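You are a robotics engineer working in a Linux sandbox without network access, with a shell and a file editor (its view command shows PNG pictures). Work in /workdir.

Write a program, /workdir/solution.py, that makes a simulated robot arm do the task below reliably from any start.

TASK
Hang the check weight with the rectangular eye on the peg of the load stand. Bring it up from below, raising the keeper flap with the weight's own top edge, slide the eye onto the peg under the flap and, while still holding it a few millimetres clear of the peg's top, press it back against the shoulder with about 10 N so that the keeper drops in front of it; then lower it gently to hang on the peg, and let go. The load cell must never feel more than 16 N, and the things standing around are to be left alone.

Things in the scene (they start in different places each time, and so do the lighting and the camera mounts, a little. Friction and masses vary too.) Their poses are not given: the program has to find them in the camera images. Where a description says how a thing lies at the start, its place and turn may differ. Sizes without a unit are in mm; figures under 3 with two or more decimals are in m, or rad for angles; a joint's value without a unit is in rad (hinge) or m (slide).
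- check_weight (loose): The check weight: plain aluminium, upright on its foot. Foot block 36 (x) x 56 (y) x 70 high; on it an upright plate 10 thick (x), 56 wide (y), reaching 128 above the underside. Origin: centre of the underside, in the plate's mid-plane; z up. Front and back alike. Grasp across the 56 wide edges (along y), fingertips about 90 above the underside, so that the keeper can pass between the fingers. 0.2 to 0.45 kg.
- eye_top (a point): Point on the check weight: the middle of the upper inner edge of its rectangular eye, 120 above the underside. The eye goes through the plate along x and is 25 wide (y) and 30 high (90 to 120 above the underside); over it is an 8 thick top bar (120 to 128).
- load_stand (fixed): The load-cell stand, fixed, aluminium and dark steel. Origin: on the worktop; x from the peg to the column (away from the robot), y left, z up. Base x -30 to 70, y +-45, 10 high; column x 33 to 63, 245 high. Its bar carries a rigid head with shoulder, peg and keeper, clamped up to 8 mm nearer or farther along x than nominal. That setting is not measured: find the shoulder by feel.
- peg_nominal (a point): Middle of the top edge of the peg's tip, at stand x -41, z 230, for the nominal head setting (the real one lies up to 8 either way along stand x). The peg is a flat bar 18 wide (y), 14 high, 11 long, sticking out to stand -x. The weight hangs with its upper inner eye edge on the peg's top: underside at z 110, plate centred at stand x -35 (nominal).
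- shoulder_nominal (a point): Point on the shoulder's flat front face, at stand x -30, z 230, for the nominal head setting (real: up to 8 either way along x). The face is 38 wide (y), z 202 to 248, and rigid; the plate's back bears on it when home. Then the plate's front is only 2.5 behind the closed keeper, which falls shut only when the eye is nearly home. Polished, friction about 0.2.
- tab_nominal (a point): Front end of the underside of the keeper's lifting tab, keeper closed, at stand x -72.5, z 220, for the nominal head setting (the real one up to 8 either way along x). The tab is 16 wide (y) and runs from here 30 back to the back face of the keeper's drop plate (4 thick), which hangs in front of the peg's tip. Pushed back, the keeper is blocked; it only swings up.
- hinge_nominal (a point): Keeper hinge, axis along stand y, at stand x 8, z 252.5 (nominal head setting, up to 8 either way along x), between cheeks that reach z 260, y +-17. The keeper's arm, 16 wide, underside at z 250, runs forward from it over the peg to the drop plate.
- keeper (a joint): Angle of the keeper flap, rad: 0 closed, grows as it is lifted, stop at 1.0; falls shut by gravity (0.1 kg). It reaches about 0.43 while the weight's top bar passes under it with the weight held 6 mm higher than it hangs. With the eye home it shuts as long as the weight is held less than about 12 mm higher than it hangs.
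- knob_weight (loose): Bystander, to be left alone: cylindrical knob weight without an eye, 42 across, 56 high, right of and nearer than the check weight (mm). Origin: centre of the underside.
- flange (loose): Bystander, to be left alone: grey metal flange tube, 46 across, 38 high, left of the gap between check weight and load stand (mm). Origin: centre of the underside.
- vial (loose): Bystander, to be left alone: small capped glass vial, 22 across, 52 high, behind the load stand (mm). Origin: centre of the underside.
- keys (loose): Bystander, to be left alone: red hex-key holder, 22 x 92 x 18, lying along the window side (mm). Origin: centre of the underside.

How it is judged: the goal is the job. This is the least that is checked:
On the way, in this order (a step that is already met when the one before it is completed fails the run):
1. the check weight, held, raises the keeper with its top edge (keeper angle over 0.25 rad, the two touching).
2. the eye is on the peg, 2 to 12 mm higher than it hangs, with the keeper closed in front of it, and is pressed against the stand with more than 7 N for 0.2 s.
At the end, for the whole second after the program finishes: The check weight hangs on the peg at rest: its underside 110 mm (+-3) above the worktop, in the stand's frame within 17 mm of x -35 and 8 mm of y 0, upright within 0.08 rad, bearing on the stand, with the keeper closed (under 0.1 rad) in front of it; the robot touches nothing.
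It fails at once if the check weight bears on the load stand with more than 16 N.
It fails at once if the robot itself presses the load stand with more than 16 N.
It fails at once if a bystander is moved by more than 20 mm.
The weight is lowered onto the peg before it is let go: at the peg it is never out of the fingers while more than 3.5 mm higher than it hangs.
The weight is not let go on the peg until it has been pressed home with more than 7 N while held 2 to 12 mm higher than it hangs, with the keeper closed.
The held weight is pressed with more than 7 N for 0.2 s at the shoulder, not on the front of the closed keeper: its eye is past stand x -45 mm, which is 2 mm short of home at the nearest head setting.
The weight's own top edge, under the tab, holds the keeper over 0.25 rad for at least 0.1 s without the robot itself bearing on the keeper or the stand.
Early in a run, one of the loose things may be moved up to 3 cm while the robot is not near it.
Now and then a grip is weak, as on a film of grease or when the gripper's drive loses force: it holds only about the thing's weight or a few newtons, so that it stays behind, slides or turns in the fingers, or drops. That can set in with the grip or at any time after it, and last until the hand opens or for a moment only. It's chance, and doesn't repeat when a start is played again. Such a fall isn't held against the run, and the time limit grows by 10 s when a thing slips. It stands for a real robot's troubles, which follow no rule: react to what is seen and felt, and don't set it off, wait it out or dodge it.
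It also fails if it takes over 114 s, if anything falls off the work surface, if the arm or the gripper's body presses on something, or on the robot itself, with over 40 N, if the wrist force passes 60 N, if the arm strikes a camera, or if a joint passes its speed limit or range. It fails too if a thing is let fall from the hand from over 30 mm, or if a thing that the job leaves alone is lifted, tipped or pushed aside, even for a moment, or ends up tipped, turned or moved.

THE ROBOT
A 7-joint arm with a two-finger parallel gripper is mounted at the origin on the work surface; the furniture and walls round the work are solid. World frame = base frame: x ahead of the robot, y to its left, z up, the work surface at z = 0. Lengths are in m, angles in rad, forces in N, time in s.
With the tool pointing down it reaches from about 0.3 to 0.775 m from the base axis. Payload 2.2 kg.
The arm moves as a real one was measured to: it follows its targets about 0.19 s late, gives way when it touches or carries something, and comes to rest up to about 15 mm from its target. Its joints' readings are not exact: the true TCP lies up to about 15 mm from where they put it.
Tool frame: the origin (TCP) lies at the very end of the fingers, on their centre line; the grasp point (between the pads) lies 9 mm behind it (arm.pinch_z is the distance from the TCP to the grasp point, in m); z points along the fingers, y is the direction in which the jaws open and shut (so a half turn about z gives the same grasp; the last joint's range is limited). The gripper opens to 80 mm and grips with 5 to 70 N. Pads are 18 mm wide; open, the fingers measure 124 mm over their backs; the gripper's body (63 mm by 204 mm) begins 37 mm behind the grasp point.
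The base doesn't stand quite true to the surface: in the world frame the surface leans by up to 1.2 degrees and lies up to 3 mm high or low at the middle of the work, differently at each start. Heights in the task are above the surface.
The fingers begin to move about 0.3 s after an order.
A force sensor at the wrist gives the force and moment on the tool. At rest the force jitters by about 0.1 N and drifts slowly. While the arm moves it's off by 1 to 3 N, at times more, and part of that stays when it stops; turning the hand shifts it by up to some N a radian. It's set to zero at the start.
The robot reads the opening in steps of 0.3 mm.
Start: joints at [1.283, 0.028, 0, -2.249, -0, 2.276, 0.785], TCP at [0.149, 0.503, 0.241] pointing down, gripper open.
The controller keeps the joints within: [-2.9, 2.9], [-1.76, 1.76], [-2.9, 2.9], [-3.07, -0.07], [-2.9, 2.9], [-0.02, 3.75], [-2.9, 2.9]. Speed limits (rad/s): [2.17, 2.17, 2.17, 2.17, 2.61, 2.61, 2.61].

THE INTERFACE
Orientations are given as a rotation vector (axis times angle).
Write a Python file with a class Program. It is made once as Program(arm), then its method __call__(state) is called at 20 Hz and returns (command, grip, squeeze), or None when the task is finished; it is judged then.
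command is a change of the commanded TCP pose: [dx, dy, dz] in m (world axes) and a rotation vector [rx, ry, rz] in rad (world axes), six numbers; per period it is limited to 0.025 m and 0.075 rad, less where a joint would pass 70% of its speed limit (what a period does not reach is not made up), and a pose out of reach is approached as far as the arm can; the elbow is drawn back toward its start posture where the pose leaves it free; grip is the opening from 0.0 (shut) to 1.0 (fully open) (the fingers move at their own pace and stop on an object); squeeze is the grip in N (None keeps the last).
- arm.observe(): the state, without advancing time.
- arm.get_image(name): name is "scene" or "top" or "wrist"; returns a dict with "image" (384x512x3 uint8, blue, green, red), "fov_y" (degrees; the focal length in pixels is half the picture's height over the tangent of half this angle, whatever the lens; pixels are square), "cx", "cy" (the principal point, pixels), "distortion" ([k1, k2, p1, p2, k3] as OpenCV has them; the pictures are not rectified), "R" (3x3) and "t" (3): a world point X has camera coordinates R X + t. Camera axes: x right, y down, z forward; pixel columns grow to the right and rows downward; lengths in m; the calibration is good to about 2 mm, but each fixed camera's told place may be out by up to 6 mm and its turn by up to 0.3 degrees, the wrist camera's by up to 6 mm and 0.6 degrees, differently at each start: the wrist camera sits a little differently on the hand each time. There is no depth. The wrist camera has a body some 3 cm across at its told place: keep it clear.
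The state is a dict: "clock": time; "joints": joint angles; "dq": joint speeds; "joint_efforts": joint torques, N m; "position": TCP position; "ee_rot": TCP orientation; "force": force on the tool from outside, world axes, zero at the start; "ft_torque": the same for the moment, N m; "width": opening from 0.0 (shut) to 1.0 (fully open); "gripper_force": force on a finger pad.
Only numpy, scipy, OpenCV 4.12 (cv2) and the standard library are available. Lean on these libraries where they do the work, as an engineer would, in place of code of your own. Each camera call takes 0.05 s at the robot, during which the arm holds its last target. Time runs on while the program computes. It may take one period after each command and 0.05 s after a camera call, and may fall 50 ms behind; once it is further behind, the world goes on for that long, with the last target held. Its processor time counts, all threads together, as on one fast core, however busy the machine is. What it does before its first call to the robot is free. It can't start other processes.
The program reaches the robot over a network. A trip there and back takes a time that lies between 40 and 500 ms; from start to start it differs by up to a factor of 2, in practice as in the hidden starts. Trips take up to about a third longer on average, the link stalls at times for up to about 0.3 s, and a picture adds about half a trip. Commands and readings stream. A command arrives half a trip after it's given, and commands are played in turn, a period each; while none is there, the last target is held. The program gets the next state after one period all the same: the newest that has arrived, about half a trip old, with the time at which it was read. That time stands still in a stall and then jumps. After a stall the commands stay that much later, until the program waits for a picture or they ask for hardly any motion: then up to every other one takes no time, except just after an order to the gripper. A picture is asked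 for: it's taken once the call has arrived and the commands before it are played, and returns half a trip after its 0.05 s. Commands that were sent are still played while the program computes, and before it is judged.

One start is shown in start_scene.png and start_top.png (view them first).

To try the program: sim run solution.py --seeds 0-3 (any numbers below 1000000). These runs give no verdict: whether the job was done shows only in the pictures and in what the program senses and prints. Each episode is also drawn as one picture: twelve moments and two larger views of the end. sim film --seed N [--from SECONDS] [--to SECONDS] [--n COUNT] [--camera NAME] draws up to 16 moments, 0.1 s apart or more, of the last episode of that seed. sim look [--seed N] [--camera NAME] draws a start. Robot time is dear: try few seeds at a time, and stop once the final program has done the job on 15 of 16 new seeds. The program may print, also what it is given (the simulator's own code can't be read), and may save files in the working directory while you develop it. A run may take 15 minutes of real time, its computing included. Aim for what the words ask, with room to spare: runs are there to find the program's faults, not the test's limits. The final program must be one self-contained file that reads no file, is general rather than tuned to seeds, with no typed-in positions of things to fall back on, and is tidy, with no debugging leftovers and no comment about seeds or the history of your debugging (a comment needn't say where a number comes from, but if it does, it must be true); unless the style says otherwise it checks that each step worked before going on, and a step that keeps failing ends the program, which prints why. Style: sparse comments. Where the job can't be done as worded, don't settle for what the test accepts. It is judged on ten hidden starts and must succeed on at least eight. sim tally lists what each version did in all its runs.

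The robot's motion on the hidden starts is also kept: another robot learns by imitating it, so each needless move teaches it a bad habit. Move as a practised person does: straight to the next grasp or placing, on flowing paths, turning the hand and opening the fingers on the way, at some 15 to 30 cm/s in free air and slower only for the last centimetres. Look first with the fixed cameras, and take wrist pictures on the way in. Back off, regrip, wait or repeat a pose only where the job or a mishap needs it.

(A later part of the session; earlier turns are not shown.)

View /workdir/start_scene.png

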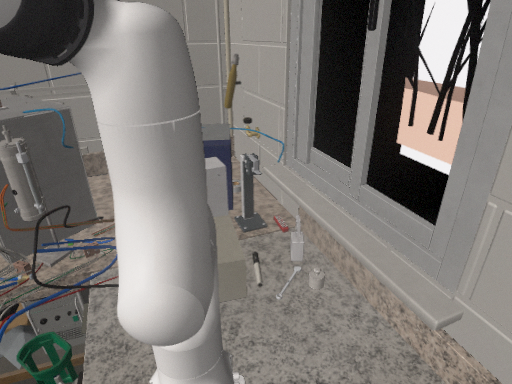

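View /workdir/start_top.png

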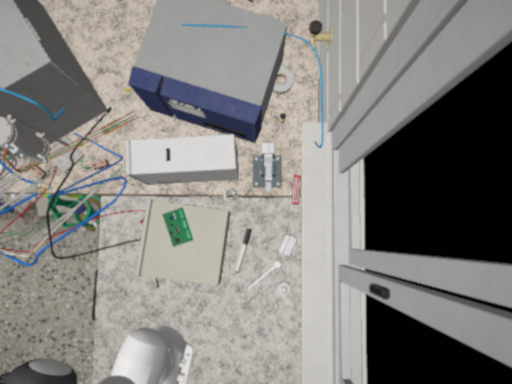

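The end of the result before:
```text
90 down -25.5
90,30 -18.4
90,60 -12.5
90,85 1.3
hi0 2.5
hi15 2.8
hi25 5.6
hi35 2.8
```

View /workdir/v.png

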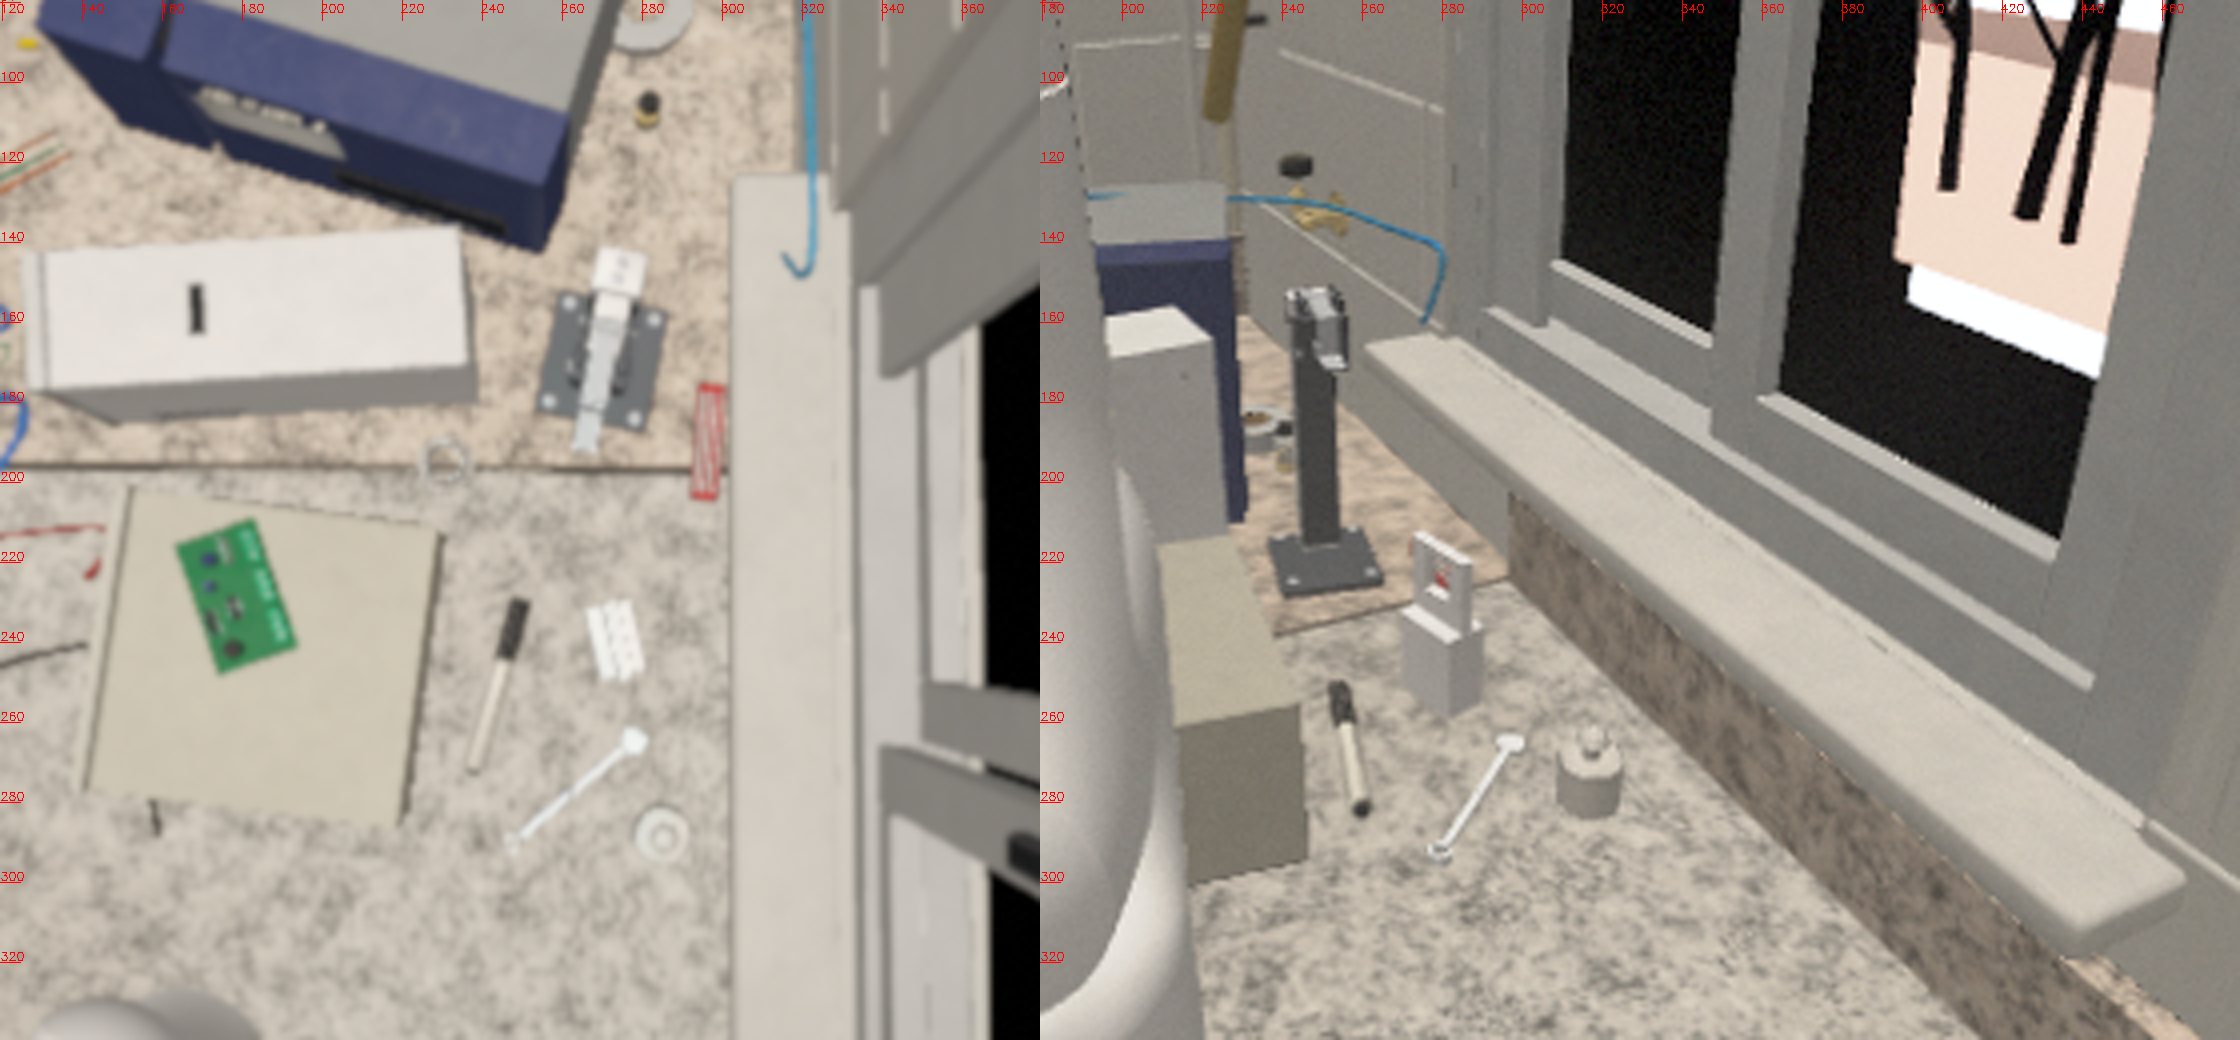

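```bash
cd /workdir; cat > t1.py <<'E'
import pickle,glob,cv2,numpy as np
d=pickle.load(open(sorted(glob.glob('d/g*'))[0],'rb'))
def ray(n,uv):
    c=d[n];f=192/np.tan(np.radians(c['fov_y']/2));K=np.array([[f,0,c['cx']],[0,f,c['cy']],[0,0,1]])
    p=cv2.undistortPoints(np.array([[uv]],float),K,c['distortion'])[0,0];v=c['R'].T@[*p,1];return -c['R'].T@c['t'],v/np.linalg.norm(v)
T=lambda x,y:ray('top',(120+(x-1.5)/4,80+(y-1.5)/4)); S=lambda x,y:ray('scene',(180+(x-1041.5)/4,80+(y-1.5)/4))
def tri(*r):
    A=sum(np.eye(3)-np.outer(v,v) for o,v in r);b=sum((np.eye(3)-np.outer(v,v))@o for o,v in r);X=np.linalg.solve(A,b);return X.round(3),np.linalg.norm(np.cross(X-r[0][0],r[0][1])).round(4)
for n,a,b in [('sill',(733,175),(1367,345)),('white',(470,364),(1213,338)),('white2',(458,227),(1175,308)),('blue',(543,250),(1230,262)),('beige',(398,825),(1298,702)),('beige2',(437,535),(1227,537)),('wt',(617,640),(1443,548)),('tab',(585,450),(1335,368)),('knob',(662,836),(1592,735)),('frame',(862,288),(1490,310)),('glass',(935,683),(1712,345))]: print(n,tri(T(*a),S(*b)))
E
python3 t1.py
```

```text
sill (array([ 0.67 , -0.417,  0.151]), np.float64(0.0053))
white (array([ 0.523, -0.232,  0.241]), np.float64(0.0024))
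white2 (array([ 0.615, -0.225,  0.239]), np.float64(0.0044))
blue (array([ 0.594, -0.276,  0.275]), np.float64(0.0023))
beige (array([ 0.209, -0.177,  0.128]), np.float64(0.0026))
beige2 (array([ 0.415, -0.201,  0.129]), np.float64(0.0006))
wt (array([ 0.338, -0.333,  0.125]), np.float64(0.0044))
tab (array([ 0.467, -0.308,  0.222]), np.float64(0.003))
knob (array([ 0.191, -0.369,  0.05 ]), np.float64(0.0046))
frame (array([ 0.58, -0.5 ,  0.2 ]), np.float64(0.0045))
glass (array([ 0.313, -0.535,  0.251]), np.float64(0.004))
```

```bash
cd /workdir; cat > ex1.py <<'E'
import numpy as np, pickle
from scipy.spatial.transform import Rotation as Ro
def hand(yaw,tilt): return Ro.from_euler('z',yaw)*Ro.from_euler('y',-tilt)*Ro.from_euler('x',np.pi)
r=np.radians
class Program:
    def __init__(s, arm):
        s.arm=arm; s.g=None; s.log=[]; s.pics=[]; s.grip=1.
    def __call__(s, st):
        s.st=st
        if s.g is None:
            s.p=st['position'].copy(); s.R=Ro.from_rotvec(st['ee_rot']); s.g=s.run()
        try: p,R=next(s.g)
        except StopIteration:
            pickle.dump((s.log,s.pics),open('d/ex1.pkl','wb')); return None
        c=np.r_[p-s.p,(R*s.R.inv()).as_rotvec()]; s.p,s.R=p,R
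        s.log.append((st,p,R.as_rotvec()))
        return c,s.grip,40
    def go(s,p,R,T,via=None):
        p0,R0=s.p,s.R; w=(R*R0.inv()).as_rotvec(); n=int(T*20); p=np.array(p)
        via=(p0+p)/2 if via is None else np.array(via)
        for i in range(1,n+1):
            u=i/n;u=u*u*(3-2*u)
            yield (1-u)**2*p0+2*u*(1-u)*via+u*u*p,Ro.from_rotvec(w*u)*R0
        for i in range(20): yield s.p,s.R
        print(s.st['clock'],(s.st['position']-s.p).round(4),(Ro.from_rotvec(s.st['ee_rot'])*s.R.inv()).as_rotvec().round(3),s.st['force'].round(1),s.st['joints'].round(2))
    def pic(s,*ns):
        for n in ns: s.pics.append((n,s.arm.get_image(n),s.arm.observe()))
    def run(s):
        s.pic('top')
        yield from s.go([.32,-.27,.30],hand(r(-40),r(20)),4,[.48,.15,.38]); s.pic('wrist')
        yield from s.go([.33,-.30,.19],hand(r(-78),r(22)),1.2); s.pic('wrist','scene','top')
        yield from s.go([.39,-.30,.21],hand(r(-10),r(22)),1.5); s.pic('wrist')
        yield from s.go([.44,-.303,.21],hand(r(-10),r(22)),.8); s.pic('wrist','scene')
        for dp in ([0,.004,0],[0,0,.02],[-.01,0,0]):
            yield from s.go(s.p+dp,s.R,.8)
        s.pic('wrist')
E
sim run ex1.py --seeds 0; python3 -c "
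import pickle,cv2,numpy as np
l,p=pickle.load(open('d/ex1.pkl','rb'))
ims=[cv2.resize(x[1]['image'],None,fx=1.5,fy=1.5,interpolation=cv2.INTER_CUBIC) for x in p]
cv2.imwrite('v.png',np.vstack([np.hstack(ims[i:i+3]) for i in (0,3,6)]))"; python3 -c "import matplotlib"
```

View /workdir/v.png

```text
seed 0: ran (21.59 s)
  peaks (forces smoothed over 0.04 s; joint_speed as a share of its limit): {'wrist_N': 0.65, 'joint_speed': 0.7}
  printed:
    5.2667 [-0.0028  0.0025 -0.0002] [ 0.001  0.011 -0.002] [ 0.7 -2.1  0.4] [-0.41 -0.58 -0.32 -2.77 -0.31  2.54  1.01]
    7.8667 [-0.0041  0.0018  0.0006] [0.007 0.015 0.006] [ 0.3 -2.4  0.3] [-0.94 -0.18  0.2  -2.74 -0.6   2.81  1.95]
    11.475 [-0.0067  0.0011 -0.0012] [-0.017 -0.005 -0.12 ] [ 0.8 -1.4  0. ] [-0.33 -0.12 -0.32 -2.66  0.36  2.91  0.09]
    13.675 [-0.008  -0.0006 -0.0014] [-0.027 -0.002 -0.099] [ 0.7 -1.4  0.5] [-0.42 -0.01 -0.17 -2.53  0.39  2.89  0.1 ]
    16.2083 [-0.006  -0.0018 -0.0014] [-0.025 -0.003 -0.1  ] [ 0.6 -1.6  0.4] [-0.49 -0.01 -0.1  -2.53  0.39  2.89  0.11]
    18.0167 [-0.003  -0.0024 -0.0058] [-0.014 -0.011 -0.108] [ 0.5 -1.7 -0. ] [-0.52 -0.04 -0.07 -2.52  0.37  2.85  0.14]
    19.8083 [ 0.0015 -0.0048 -0.0049] [-0.011 -0.009 -0.118] [ 1.3 -1.3  0.3] [-0.54 -0.05 -0.06 -2.53  0.37  2.84  0.14]
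seed 0 drawn, picture: /workdir/pics/film_3_0.png
1 run
Traceback (most recent call last):
  File "<string>", line 1, in <module>
    import matplotlib
ModuleNotFoundError: No module named 'matplotlib'
```

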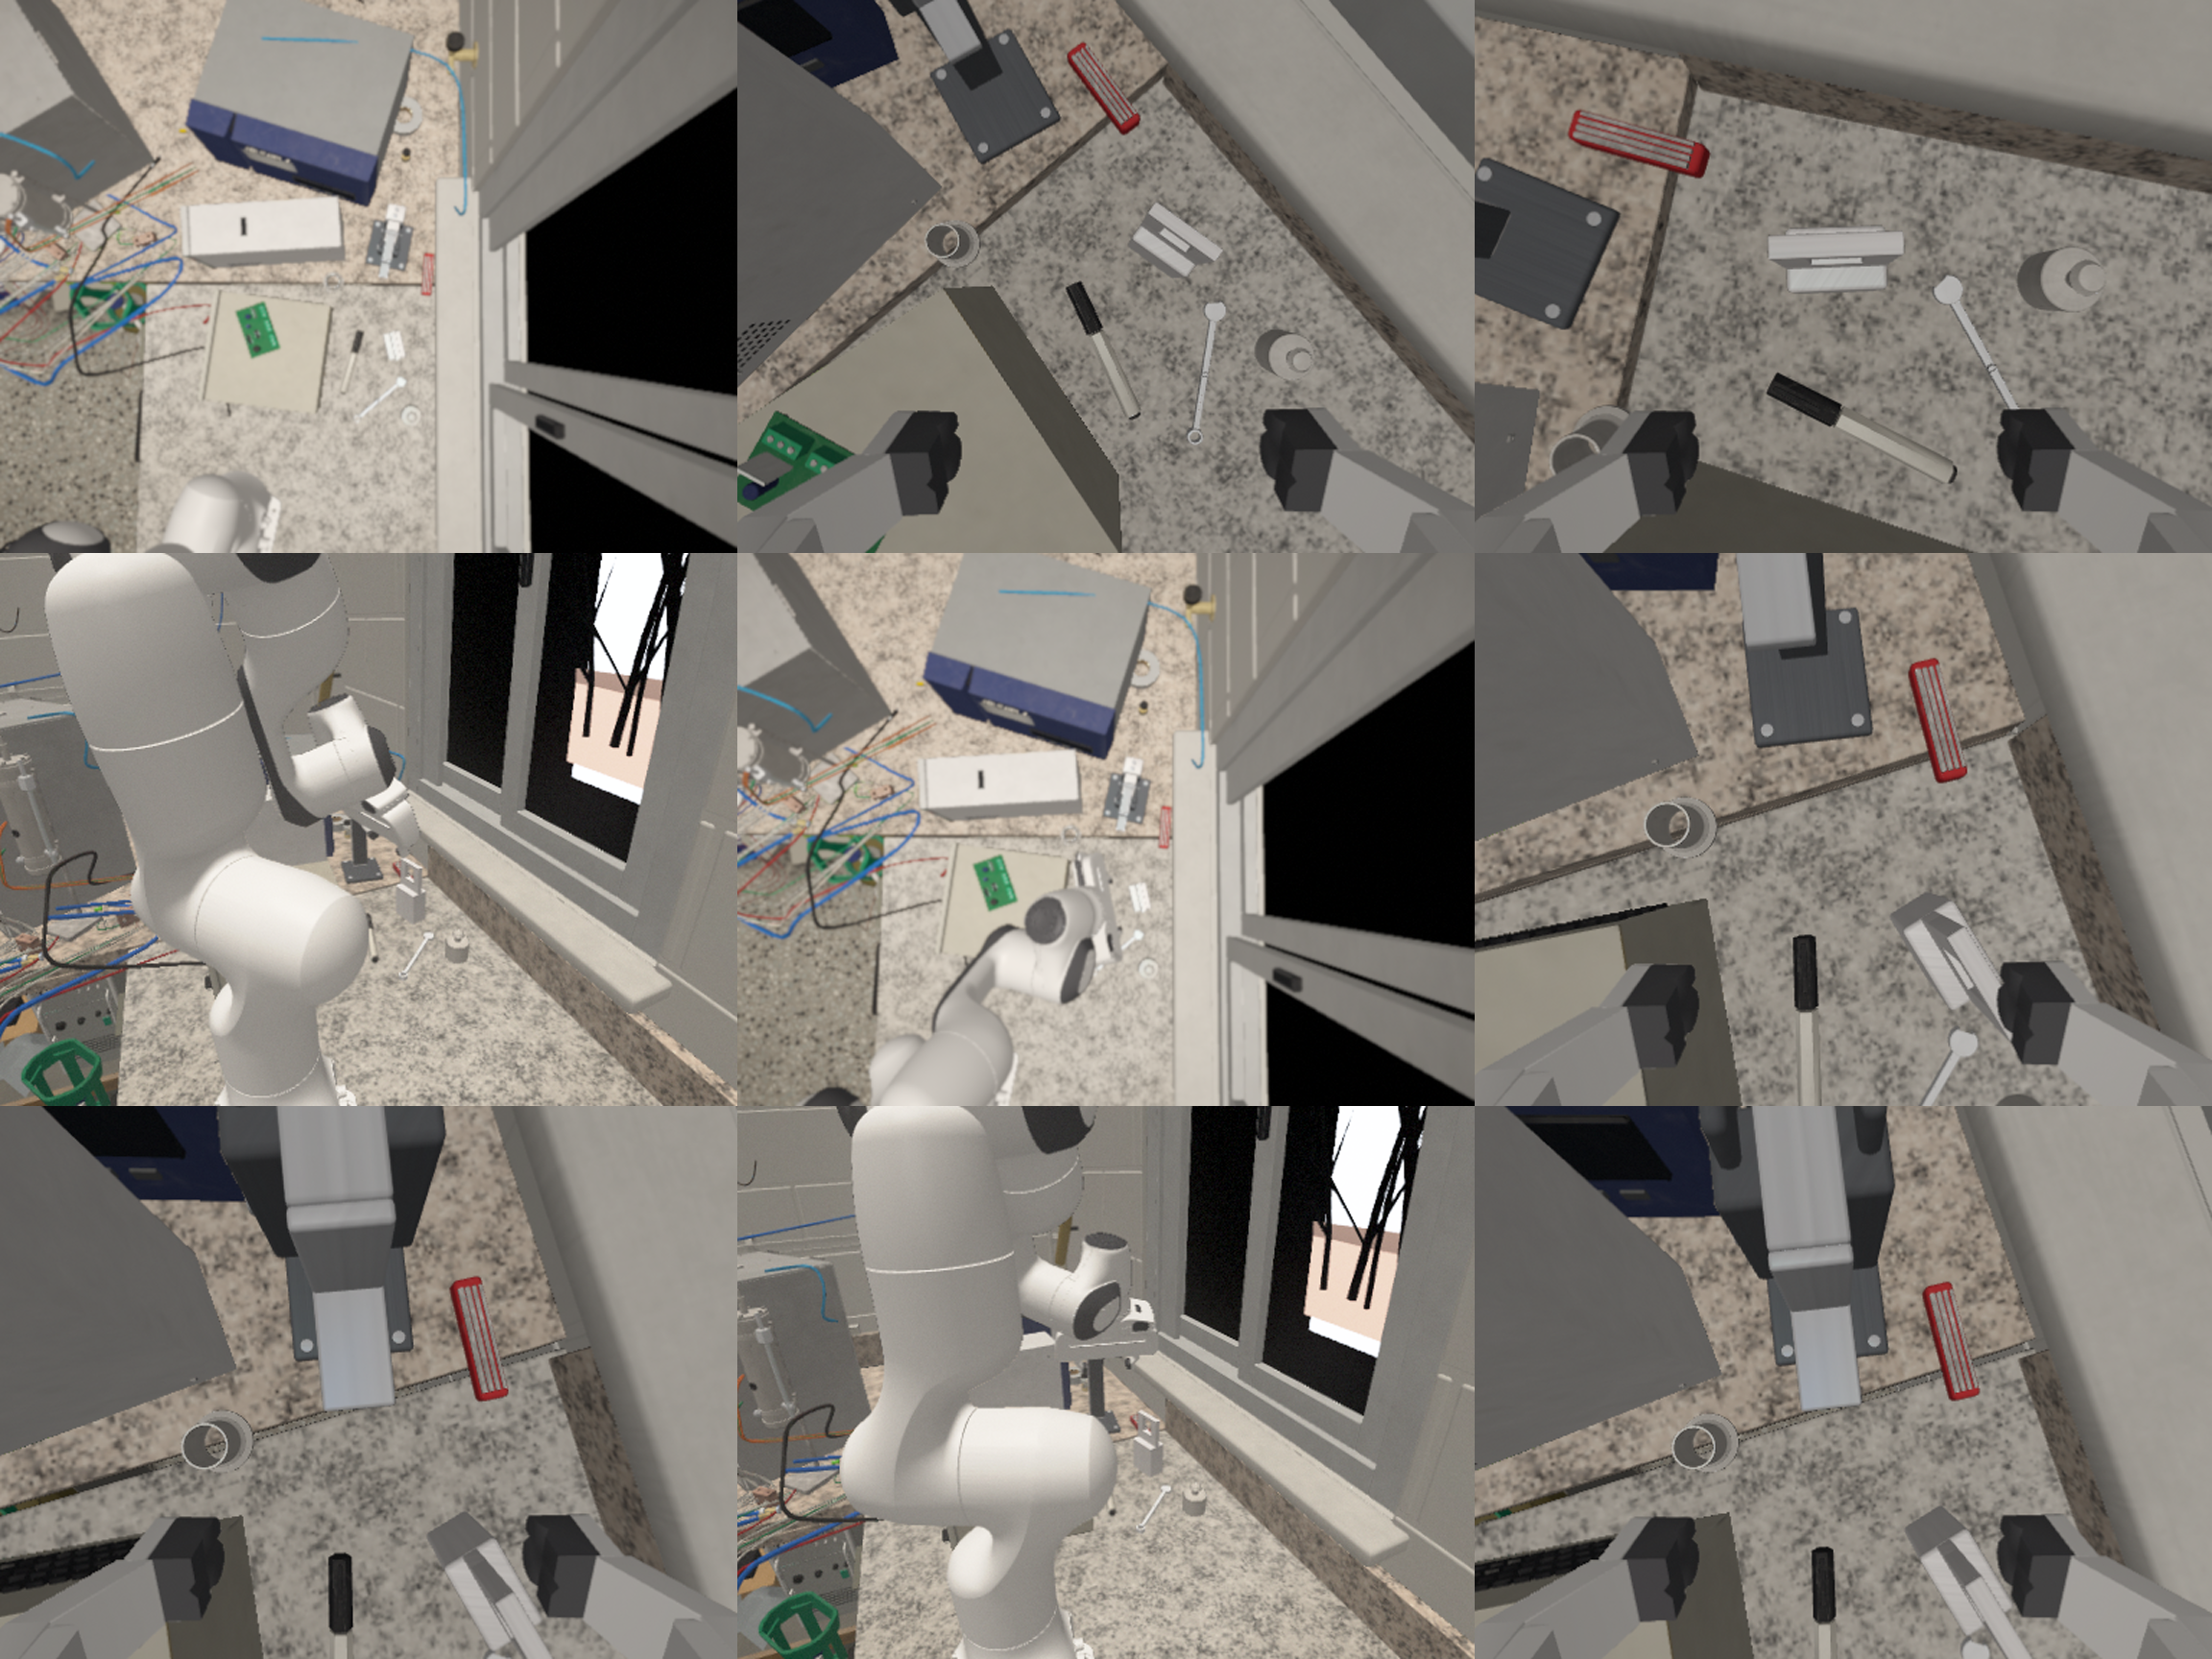

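```bash
cd /workdir; cat > plot.py <<'E'
import cv2,numpy as np
C=[(0,0,220),(0,150,0),(220,0,0),(0,160,200),(200,0,200),(150,150,0),(0,0,0)]
def plot(t,panels,fn='v.png',W=1700,H=260):
    out=[];t=np.array(t)
    for name,Y in panels:
        Y=np.array(Y,float).reshape(len(t),-1);im=np.full((H,W,3),255,np.uint8);lo,hi=np.nanmin(Y),np.nanmax(Y)+1e-9
        X=lambda a:(50+(a-t[0])/(t[-1]-t[0])*(W-60));V=lambda a:H-15-(a-lo)/(hi-lo)*(H-30)
        st=10**np.floor(np.log10((hi-lo)/2.5)); st*=[1,2,5][int((hi-lo)/st>10)+int((hi-lo)/st>18)]
        for v in np.arange(np.ceil(lo/st)*st,hi,st): cv2.line(im,(50,int(V(v))),(W,int(V(v))),(220,)*3);cv2.putText(im,'%.4g'%round(v,6),(0,int(V(v))+4),0,.4,0)
        for v in range(int(t[0])+1,int(t[-1])+1): cv2.line(im,(int(X(v)),0),(int(X(v)),H),(220,)*3);cv2.putText(im,str(v),(int(X(v)),H-2),0,.4,0)
        for k in range(Y.shape[1]): cv2.polylines(im,[np.c_[X(t),V(Y[:,k])].astype(np.int32)],False,C[k],1,cv2.LINE_AA)
        cv2.putText(im,name,(60,14),0,.5,0);out.append(im)
    cv2.imwrite(fn,np.vstack(out))
E
python3 -c "
import pickle,cv2,numpy as np
from plot import plot
from scipy.spatial.transform import Rotation as Ro
l,p=pickle.load(open('d/ex1.pkl','rb'))
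l=l[70:]
g=lambda k:np.array([x[0][k] for x in l]);c=np.array([x[1] for x in l]);P=g('position')
plot(g('clock'),[('err',np.clip((P-c)*1e3,-20,20)),('q',g('joints')-g('joints')[-1]),('dq',np.clip(g('dq'),-.1,.1)),('F',g('force')),('tau',g('joint_efforts')-g('joint_efforts')[-1]),('p',np.clip((P-P[-1])*1e3,-25,25))])
cv2.imwrite('v2.png',np.vstack([np.hstack([cv2.resize(p[2][1]['image'][120:240,170:330],None,fx=6,fy=6,interpolation=cv2.INTER_CUBIC),cv2.resize(p[5][1]['image'][220:340,260:420],None,fx=6,fy=6,interpolation=cv2.INTER_CUBIC)]),np.hstack([cv2.resize(p[k][1]['image'][0:240,120:360],None,fx=4,fy=4,interpolation=cv2.INTER_CUBIC) for k in (6,8)])]))
for n,c,s in p:
  if n=='wrist':
    R=Ro.from_rotvec(s['ee_rot']).as_matrix();print(R.T@(-c['R'].T@c['t']-s['position']),Ro.from_matrix(R.T@c['R'].T).as_rotvec())
"
```

View /workdir/v.png

View /workdir/v2.png

```text
[ 0.06870855  0.00178291 -0.09271481] [-0.25846897 -0.25992847  1.55557604]
[ 0.06890228  0.00183696 -0.09272249] [-0.25918012 -0.2598545   1.55548018]
[ 0.06891213  0.00174884 -0.09271562] [-0.25889643 -0.25973503  1.55548267]
[ 0.06889243  0.00178817 -0.09273328] [-0.25903726 -0.25964509  1.55543644]
[ 0.06888921  0.00179284 -0.09273445] [-0.25908304 -0.25962177  1.55542878]
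```

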